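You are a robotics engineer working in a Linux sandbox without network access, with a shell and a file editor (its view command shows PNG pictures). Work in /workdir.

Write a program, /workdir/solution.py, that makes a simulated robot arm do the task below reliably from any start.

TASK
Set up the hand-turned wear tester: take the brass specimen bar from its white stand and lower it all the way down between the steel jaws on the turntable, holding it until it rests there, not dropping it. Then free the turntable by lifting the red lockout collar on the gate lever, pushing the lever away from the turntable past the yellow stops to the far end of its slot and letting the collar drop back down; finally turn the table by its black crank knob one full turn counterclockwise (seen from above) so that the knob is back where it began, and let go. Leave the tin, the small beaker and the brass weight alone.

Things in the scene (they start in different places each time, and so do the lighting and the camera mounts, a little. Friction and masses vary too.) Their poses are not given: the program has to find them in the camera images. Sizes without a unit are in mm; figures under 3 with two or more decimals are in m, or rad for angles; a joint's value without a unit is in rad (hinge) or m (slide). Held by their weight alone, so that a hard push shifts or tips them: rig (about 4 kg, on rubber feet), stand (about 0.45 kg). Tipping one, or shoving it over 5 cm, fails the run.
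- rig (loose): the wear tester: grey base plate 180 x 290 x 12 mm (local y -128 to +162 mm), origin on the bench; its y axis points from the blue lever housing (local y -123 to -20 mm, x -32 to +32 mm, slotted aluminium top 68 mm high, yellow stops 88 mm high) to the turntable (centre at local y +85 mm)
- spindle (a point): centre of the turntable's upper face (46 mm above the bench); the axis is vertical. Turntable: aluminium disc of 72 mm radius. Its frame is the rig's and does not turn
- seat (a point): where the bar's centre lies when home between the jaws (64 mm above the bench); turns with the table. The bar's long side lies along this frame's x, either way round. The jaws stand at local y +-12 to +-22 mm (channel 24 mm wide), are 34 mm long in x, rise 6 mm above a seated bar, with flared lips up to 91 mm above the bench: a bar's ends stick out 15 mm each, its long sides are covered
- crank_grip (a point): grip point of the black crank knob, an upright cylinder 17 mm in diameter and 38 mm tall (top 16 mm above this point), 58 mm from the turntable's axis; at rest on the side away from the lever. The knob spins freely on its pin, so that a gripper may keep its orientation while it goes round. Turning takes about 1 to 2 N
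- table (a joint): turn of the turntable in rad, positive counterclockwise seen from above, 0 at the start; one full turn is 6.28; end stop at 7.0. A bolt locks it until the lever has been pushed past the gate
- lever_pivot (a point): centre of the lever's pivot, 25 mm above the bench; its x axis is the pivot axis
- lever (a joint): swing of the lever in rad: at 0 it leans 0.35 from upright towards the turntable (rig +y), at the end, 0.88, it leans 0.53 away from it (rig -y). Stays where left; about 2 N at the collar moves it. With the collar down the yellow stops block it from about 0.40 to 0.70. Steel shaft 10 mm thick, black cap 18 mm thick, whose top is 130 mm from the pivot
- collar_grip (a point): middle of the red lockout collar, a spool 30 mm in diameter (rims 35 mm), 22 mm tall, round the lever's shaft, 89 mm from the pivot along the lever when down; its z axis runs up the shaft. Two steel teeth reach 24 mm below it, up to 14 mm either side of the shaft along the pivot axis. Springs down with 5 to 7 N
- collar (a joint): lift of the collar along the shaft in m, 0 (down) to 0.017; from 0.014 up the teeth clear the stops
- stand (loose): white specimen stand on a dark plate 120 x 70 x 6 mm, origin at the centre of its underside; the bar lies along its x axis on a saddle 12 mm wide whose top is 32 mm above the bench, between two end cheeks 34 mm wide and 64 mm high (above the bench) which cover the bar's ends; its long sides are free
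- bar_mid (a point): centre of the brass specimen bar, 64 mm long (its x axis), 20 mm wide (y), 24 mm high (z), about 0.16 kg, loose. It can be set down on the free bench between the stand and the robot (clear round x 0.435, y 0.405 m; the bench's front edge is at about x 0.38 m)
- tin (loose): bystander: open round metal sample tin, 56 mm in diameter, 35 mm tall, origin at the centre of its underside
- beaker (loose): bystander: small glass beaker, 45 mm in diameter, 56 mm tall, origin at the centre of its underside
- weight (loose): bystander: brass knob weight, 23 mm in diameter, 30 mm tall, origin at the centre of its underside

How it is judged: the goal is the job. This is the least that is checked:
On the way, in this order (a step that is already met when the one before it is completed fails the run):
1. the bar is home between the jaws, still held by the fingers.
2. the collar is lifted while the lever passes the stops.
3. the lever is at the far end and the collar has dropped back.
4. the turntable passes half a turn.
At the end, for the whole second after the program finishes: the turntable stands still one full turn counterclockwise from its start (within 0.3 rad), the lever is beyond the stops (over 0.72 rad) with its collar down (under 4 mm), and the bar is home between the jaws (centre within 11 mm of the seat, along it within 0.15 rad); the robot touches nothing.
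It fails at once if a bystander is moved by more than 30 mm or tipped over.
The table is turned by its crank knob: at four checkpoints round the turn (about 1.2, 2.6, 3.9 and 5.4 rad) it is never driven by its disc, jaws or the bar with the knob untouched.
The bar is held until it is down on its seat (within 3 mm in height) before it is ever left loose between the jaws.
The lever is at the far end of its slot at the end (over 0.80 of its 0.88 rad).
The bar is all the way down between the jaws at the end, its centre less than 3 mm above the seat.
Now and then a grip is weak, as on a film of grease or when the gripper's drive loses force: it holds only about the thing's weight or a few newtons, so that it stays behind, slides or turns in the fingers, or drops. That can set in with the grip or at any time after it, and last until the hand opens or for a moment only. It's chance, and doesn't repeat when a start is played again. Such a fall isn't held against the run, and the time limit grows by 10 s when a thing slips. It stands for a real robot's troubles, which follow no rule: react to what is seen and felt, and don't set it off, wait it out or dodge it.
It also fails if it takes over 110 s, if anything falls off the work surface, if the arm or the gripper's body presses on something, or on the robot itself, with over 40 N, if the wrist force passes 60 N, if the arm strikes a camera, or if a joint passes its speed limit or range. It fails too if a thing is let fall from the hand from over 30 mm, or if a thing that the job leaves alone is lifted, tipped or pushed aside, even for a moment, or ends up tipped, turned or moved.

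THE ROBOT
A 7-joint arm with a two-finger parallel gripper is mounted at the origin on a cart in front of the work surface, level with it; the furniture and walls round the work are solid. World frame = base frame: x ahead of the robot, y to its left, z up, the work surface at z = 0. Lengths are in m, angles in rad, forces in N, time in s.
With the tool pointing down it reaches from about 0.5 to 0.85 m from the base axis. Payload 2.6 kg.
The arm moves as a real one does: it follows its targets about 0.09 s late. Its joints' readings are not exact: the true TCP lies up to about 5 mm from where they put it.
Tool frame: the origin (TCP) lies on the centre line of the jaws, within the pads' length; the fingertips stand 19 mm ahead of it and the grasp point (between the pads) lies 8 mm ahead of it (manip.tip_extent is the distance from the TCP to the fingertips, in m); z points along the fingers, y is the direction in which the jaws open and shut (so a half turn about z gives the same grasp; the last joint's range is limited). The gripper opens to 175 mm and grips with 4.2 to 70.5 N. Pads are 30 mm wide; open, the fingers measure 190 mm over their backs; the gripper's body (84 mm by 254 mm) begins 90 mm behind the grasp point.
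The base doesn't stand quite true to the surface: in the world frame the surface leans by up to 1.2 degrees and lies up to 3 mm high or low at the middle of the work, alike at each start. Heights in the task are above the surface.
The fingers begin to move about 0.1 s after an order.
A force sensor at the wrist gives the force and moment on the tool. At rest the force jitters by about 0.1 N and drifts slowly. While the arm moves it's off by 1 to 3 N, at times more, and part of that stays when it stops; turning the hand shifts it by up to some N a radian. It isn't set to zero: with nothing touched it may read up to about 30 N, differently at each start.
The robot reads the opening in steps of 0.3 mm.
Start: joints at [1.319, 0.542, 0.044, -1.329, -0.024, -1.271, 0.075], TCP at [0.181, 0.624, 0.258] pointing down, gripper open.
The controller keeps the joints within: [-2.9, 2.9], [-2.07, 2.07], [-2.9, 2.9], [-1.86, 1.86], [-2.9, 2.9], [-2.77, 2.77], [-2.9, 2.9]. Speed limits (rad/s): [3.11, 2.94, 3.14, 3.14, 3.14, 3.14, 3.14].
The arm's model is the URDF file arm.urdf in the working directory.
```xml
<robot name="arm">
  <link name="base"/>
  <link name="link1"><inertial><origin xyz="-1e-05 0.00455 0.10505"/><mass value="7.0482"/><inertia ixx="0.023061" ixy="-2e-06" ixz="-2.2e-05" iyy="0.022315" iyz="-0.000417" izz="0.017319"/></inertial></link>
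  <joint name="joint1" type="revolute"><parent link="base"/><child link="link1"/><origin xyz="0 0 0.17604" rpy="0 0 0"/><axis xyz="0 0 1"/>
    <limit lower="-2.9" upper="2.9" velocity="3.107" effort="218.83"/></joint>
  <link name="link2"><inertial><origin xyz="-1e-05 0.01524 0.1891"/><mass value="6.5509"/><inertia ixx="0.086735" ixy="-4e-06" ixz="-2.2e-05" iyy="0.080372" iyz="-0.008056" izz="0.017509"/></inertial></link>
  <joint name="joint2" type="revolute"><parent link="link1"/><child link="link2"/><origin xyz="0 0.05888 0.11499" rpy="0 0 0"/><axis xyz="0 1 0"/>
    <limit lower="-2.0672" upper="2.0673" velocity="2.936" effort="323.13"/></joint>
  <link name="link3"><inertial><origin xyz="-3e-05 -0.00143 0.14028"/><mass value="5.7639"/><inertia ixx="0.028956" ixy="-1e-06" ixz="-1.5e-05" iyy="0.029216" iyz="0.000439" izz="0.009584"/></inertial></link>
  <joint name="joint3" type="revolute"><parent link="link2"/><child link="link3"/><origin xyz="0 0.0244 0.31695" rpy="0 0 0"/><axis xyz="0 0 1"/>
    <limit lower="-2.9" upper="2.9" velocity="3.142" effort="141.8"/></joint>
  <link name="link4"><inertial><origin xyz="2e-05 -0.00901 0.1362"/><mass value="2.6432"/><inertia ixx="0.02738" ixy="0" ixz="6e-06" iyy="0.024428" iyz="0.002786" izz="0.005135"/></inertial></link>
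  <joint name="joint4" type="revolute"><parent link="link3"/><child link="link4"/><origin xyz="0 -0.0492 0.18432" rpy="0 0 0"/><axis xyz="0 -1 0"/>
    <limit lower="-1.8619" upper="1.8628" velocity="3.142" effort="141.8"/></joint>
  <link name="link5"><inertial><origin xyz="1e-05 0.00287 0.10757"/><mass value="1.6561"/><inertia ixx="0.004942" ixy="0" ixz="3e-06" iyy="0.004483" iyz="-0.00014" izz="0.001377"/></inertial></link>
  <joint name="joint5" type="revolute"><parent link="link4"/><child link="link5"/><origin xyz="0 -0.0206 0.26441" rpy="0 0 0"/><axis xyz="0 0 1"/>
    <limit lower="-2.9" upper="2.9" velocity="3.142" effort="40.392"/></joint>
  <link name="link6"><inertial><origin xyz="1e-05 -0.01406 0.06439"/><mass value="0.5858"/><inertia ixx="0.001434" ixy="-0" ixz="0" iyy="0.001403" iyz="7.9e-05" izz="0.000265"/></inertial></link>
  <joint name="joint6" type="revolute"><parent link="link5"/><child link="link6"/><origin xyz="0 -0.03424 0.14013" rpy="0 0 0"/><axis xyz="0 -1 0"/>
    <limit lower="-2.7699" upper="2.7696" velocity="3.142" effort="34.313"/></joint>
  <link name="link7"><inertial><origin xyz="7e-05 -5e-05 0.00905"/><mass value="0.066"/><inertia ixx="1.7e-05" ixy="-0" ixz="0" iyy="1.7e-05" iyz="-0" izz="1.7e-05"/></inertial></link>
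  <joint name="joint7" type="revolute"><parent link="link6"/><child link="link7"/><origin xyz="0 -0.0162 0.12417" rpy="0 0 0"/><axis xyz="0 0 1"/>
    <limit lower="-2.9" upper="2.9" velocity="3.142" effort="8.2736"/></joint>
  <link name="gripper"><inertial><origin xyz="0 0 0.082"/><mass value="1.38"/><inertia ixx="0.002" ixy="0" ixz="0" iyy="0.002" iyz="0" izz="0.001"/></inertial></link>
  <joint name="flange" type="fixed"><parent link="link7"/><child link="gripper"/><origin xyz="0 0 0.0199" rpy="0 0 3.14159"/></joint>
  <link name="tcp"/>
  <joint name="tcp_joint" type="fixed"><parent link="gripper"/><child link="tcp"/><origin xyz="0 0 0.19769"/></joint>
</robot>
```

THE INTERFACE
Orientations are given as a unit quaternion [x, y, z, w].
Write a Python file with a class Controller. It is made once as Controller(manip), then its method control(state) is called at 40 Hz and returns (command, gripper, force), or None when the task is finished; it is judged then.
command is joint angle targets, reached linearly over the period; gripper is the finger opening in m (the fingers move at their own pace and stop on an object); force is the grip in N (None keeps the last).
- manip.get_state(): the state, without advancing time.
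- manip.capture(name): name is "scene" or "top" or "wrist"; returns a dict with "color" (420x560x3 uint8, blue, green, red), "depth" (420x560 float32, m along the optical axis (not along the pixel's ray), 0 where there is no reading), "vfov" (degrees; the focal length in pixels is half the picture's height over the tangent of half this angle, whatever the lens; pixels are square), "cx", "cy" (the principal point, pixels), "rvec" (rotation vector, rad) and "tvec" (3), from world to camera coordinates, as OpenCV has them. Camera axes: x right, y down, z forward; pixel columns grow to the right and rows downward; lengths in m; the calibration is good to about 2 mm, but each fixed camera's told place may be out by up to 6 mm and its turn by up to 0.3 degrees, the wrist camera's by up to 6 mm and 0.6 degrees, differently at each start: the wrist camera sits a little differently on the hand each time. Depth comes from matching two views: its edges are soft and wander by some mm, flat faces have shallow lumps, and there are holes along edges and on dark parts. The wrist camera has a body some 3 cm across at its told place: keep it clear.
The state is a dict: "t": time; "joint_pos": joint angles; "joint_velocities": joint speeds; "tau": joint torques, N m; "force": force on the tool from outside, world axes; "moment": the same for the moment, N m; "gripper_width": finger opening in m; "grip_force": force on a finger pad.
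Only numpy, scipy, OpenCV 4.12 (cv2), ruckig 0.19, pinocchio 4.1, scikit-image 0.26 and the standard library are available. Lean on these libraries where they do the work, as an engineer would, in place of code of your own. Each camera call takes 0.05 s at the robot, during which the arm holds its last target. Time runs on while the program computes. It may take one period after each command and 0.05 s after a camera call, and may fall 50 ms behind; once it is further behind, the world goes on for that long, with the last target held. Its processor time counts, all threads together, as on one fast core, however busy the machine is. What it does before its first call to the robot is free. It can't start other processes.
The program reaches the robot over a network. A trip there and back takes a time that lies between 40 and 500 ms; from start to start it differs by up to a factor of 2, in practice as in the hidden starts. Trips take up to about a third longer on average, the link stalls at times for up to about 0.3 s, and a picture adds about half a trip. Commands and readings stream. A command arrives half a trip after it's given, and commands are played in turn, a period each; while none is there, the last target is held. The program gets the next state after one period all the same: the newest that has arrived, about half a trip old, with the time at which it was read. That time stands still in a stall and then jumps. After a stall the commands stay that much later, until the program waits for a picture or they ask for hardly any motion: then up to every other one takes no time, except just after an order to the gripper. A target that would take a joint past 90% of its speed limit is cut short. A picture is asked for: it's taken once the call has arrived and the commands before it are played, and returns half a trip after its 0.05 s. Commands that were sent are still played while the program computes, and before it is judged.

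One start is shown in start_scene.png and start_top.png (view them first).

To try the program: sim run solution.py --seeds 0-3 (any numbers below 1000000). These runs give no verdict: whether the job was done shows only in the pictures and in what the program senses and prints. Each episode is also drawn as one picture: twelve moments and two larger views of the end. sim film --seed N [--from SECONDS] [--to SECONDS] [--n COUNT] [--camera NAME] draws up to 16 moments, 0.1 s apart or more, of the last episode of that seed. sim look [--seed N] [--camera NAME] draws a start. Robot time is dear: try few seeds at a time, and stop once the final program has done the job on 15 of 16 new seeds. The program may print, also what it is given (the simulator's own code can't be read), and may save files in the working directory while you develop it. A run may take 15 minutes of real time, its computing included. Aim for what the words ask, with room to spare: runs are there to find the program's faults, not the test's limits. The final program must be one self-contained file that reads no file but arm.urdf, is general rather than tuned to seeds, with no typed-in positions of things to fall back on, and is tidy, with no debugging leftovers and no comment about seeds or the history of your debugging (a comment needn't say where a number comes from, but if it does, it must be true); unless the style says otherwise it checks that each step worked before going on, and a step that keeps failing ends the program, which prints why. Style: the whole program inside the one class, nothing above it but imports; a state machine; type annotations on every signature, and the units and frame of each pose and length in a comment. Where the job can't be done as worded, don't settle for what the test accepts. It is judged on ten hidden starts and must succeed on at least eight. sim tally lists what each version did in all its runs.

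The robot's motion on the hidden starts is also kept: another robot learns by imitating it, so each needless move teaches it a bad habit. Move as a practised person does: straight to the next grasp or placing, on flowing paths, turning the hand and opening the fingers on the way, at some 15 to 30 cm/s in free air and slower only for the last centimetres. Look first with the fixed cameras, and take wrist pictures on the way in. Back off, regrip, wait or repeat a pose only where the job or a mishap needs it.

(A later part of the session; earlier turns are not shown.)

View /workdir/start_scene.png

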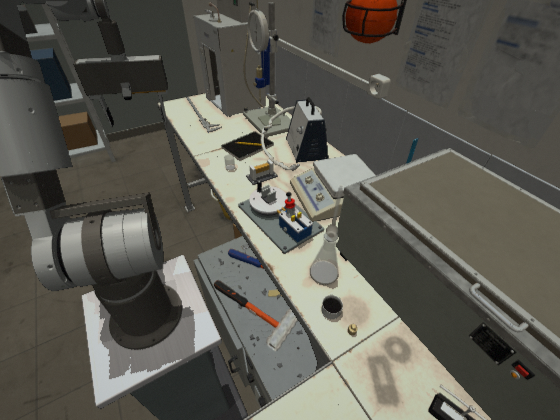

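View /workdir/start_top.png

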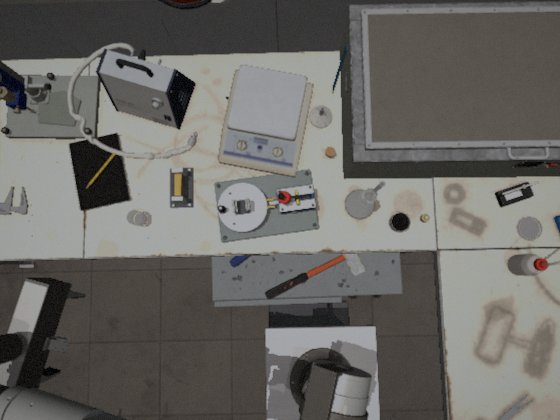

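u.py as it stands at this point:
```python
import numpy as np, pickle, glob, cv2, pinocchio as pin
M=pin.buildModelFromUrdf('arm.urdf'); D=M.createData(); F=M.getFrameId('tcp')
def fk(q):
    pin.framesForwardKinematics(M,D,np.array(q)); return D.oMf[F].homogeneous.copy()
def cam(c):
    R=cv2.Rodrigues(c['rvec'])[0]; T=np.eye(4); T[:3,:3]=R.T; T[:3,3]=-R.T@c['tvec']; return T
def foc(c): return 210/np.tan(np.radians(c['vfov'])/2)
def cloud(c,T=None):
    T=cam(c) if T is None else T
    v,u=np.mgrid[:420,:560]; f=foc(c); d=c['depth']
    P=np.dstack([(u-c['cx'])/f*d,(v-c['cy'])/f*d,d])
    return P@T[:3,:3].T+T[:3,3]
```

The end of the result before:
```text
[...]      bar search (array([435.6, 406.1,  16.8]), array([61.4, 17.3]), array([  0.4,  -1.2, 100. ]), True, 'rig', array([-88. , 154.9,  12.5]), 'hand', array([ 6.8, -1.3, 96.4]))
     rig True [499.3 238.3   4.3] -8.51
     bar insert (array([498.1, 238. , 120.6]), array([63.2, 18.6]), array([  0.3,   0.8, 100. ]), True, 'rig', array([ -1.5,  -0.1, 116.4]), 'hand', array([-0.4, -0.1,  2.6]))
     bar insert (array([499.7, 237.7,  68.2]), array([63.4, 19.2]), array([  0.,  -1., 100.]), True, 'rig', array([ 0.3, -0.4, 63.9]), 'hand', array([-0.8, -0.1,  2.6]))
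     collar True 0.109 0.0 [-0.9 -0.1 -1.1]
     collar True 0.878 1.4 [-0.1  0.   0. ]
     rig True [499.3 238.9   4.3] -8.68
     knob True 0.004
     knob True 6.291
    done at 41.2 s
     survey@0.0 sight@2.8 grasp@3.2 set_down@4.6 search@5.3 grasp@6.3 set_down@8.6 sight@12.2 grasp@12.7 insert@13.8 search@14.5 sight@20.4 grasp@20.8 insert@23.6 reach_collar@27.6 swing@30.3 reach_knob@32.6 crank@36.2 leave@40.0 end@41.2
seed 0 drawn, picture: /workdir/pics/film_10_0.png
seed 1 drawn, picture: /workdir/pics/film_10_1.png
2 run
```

```bash
cd /workdir; cat > pl.py <<'E'
import sys,pickle,numpy as np,cv2
from u import fk
log,pics=pickle.load(open('d/run_%s.pkl'%sys.argv[1],'rb'))
t=np.array([l['st']['t'] for l in log]); t0,t1=(float(sys.argv[2]),float(sys.argv[3])) if len(sys.argv)>2 else (0,t[-1])
F=np.array([l['st']['force']-l['zero'] for l in log]); W=np.array([l['st']['gripper_width'] for l in log]); G=np.array([l['st']['grip_force'] for l in log])
P=np.array([(fk(l['st']['joint_pos'])@[0,0,.008,1])[:3] for l in log]); C=np.array([l['pose'][:3] for l in log])
Vv=np.r_[0,np.linalg.norm(np.diff(C,axis=0),axis=1)*40]
im=np.full((1000,1800,3),255,'u1')
def panel(y0,h,lo,hi,step,cs):
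    for v in np.arange(lo,hi+1e-9,step):
        y=int(y0+h-(v-lo)/(hi-lo)*h); cv2.line(im,(0,y),(1800,y),(215,)*3); cv2.putText(im,'%g'%round(v,3),(0,y),0,.4,(0,0,0))
    for c,col in cs: cv2.polylines(im,[np.c_[np.clip((t-t0)/(t1-t0)*1800,-9,1900),y0+h-(np.clip(c,lo,hi)-lo)/(hi-lo)*h].astype('i4')],False,col,1,cv2.LINE_AA)
for s in np.arange(np.ceil(t0),t1,1): x=int((s-t0)/(t1-t0)*1800); cv2.line(im,(x,0),(x,1000),(230,)*3); cv2.putText(im,'%d'%s,(x,995),0,.4,(0,0,0))
for i in range(1,len(log)):
    if log[i]['name']!=log[i-1]['name']: cv2.putText(im,log[i]['name'],(int((t[i]-t0)/(t1-t0)*1800),12),0,.45,(0,0,0))
panel(20,400,-20,20,5,[(F[:,0],(0,0,255)),(F[:,1],(0,160,0)),(F[:,2],(255,0,0))])
panel(440,220,0,100,10,[(W*1e3,(0,0,0)),(G,(255,0,255))])
panel(680,300,0,.4,.05,[(P[:,2],(255,0,0)),(C[:,2],(255,200,100)),(Vv,(0,120,255))])
cv2.imwrite('a.png',im)
E
python pl.py a_44086 2 28; cp a.png b.png; python pl.py a_13081 2 41.5
```

View /workdir/b.png

View /workdir/a.png

View /workdir/pics/film_10_0.png

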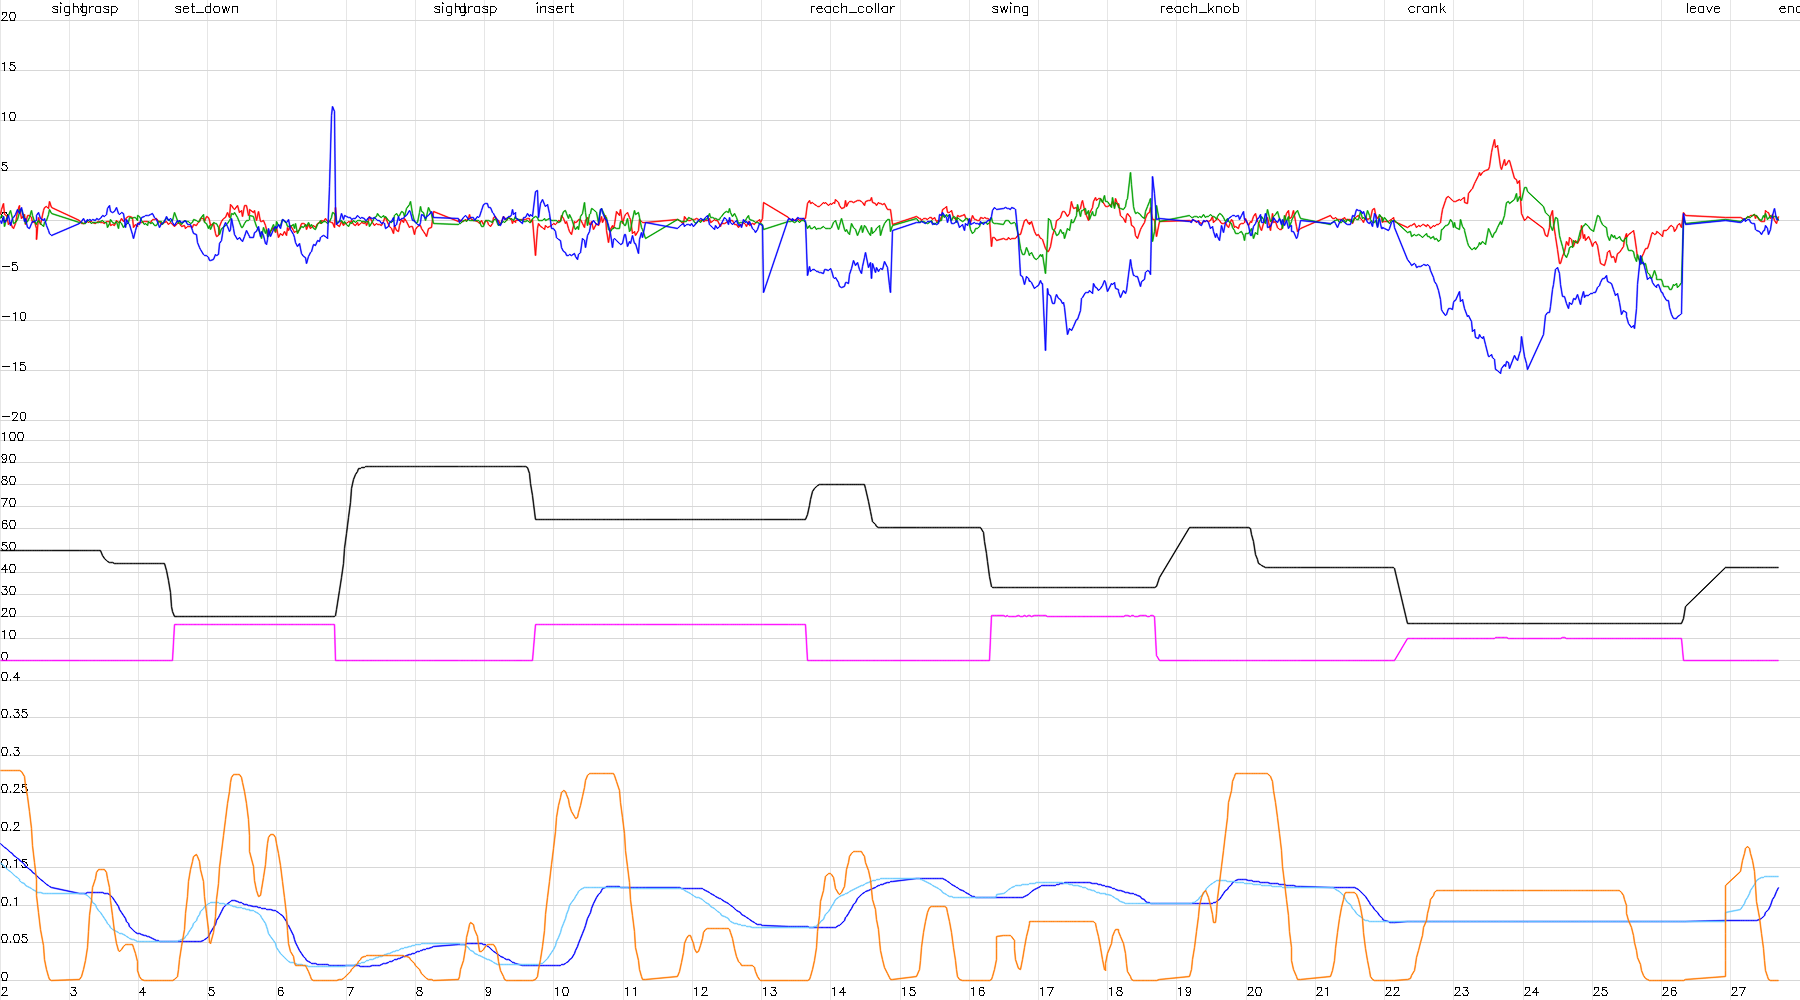

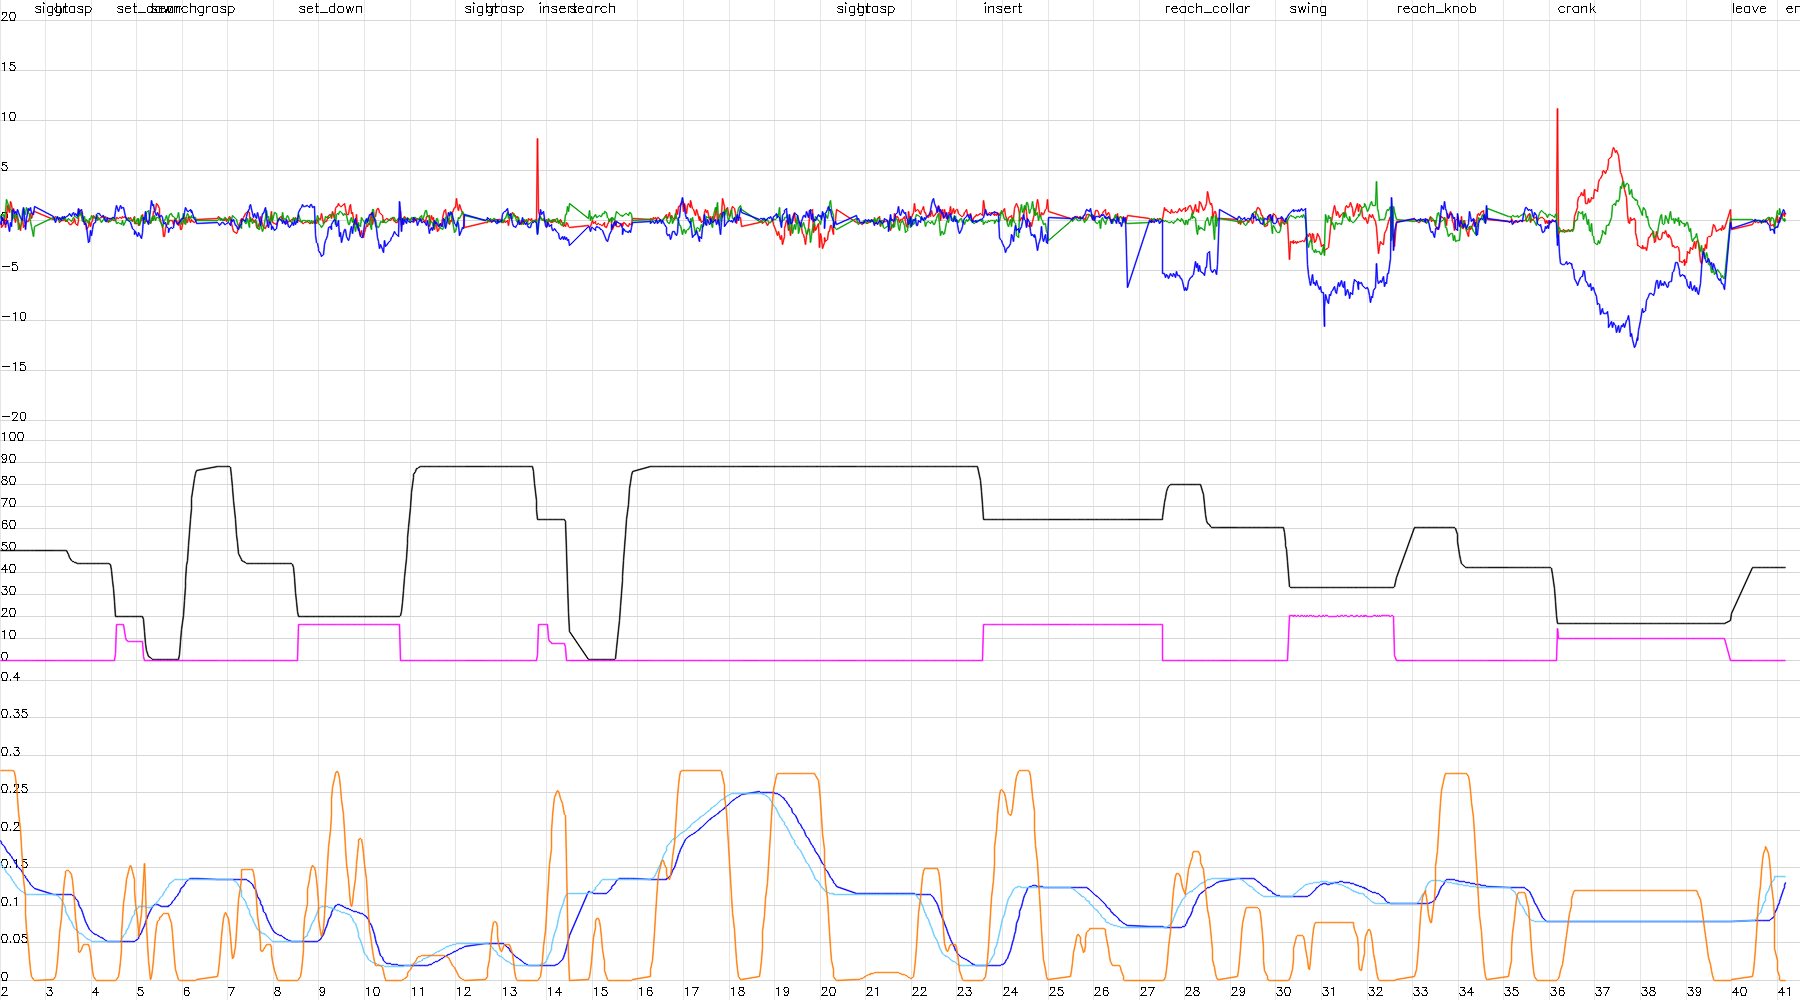

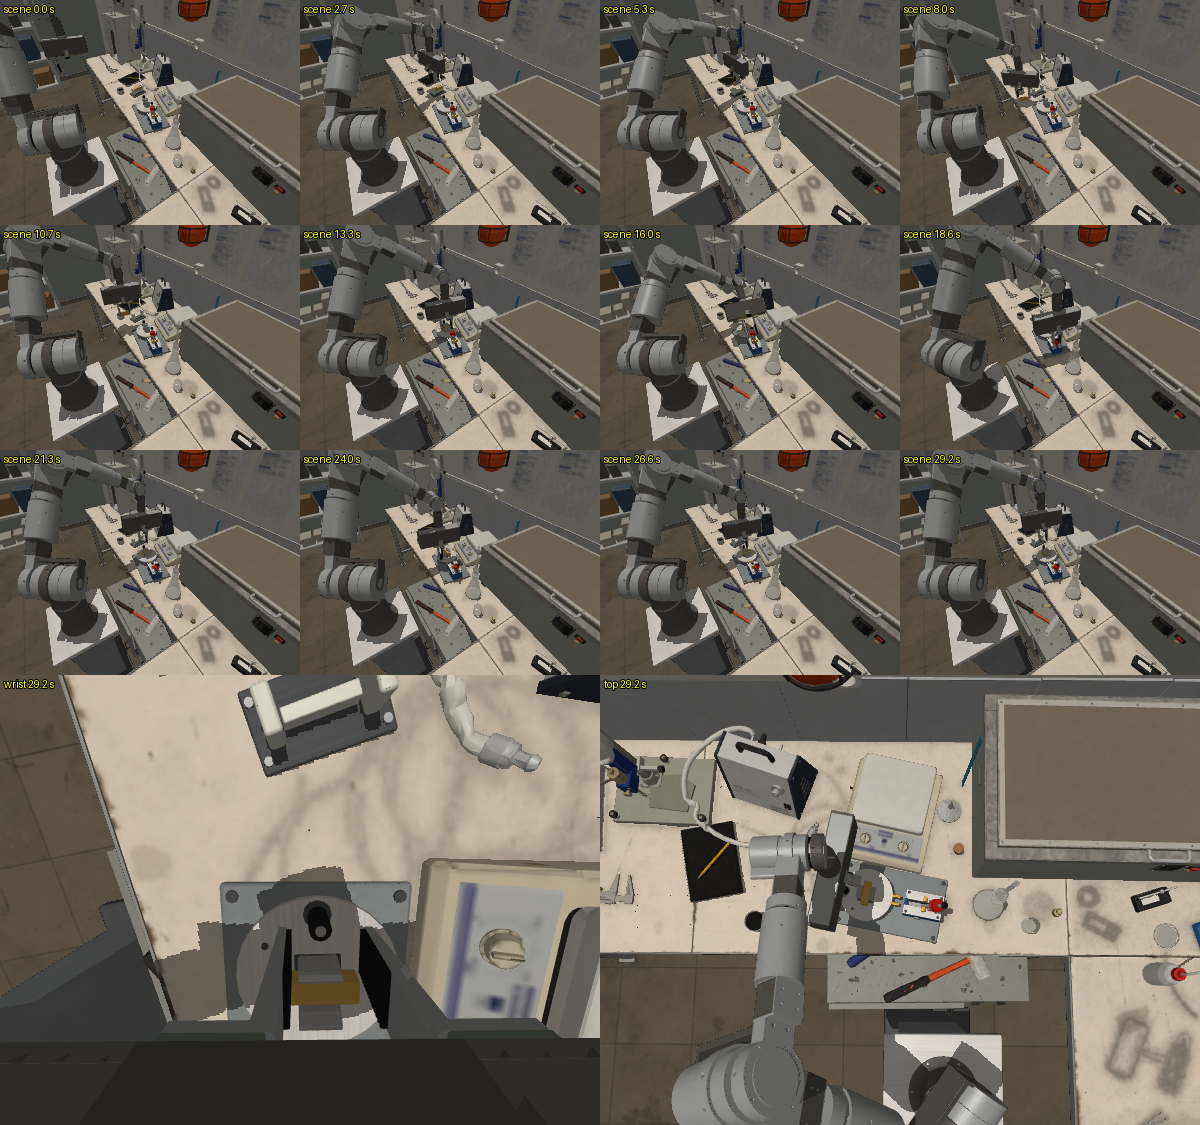

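```bash
cd /workdir; cat > wp.py <<'E'
import sys,pickle,numpy as np,cv2
log,pics=pickle.load(open('d/run_%s.pkl'%sys.argv[1],'rb'))
ims=[]
for p in pics:
    im=p[2]['color'][60:360,100:480].copy() if p[1]=='wrist' else p[2]['color'][60:360,60:440].copy(); cv2.putText(im,'%s %.1f'%(p[0],p[3]['t']),(3,15),0,.5,(0,255,255),2); ims.append(im)
ims=ims[:20]
while len(ims)%5: ims.append(ims[0]*0)
cv2.imwrite('b.png',np.vstack([np.hstack(ims[i:i+5]) for i in range(0,len(ims),5)]))
E
python wp.py a_13081
```

View /workdir/b.png

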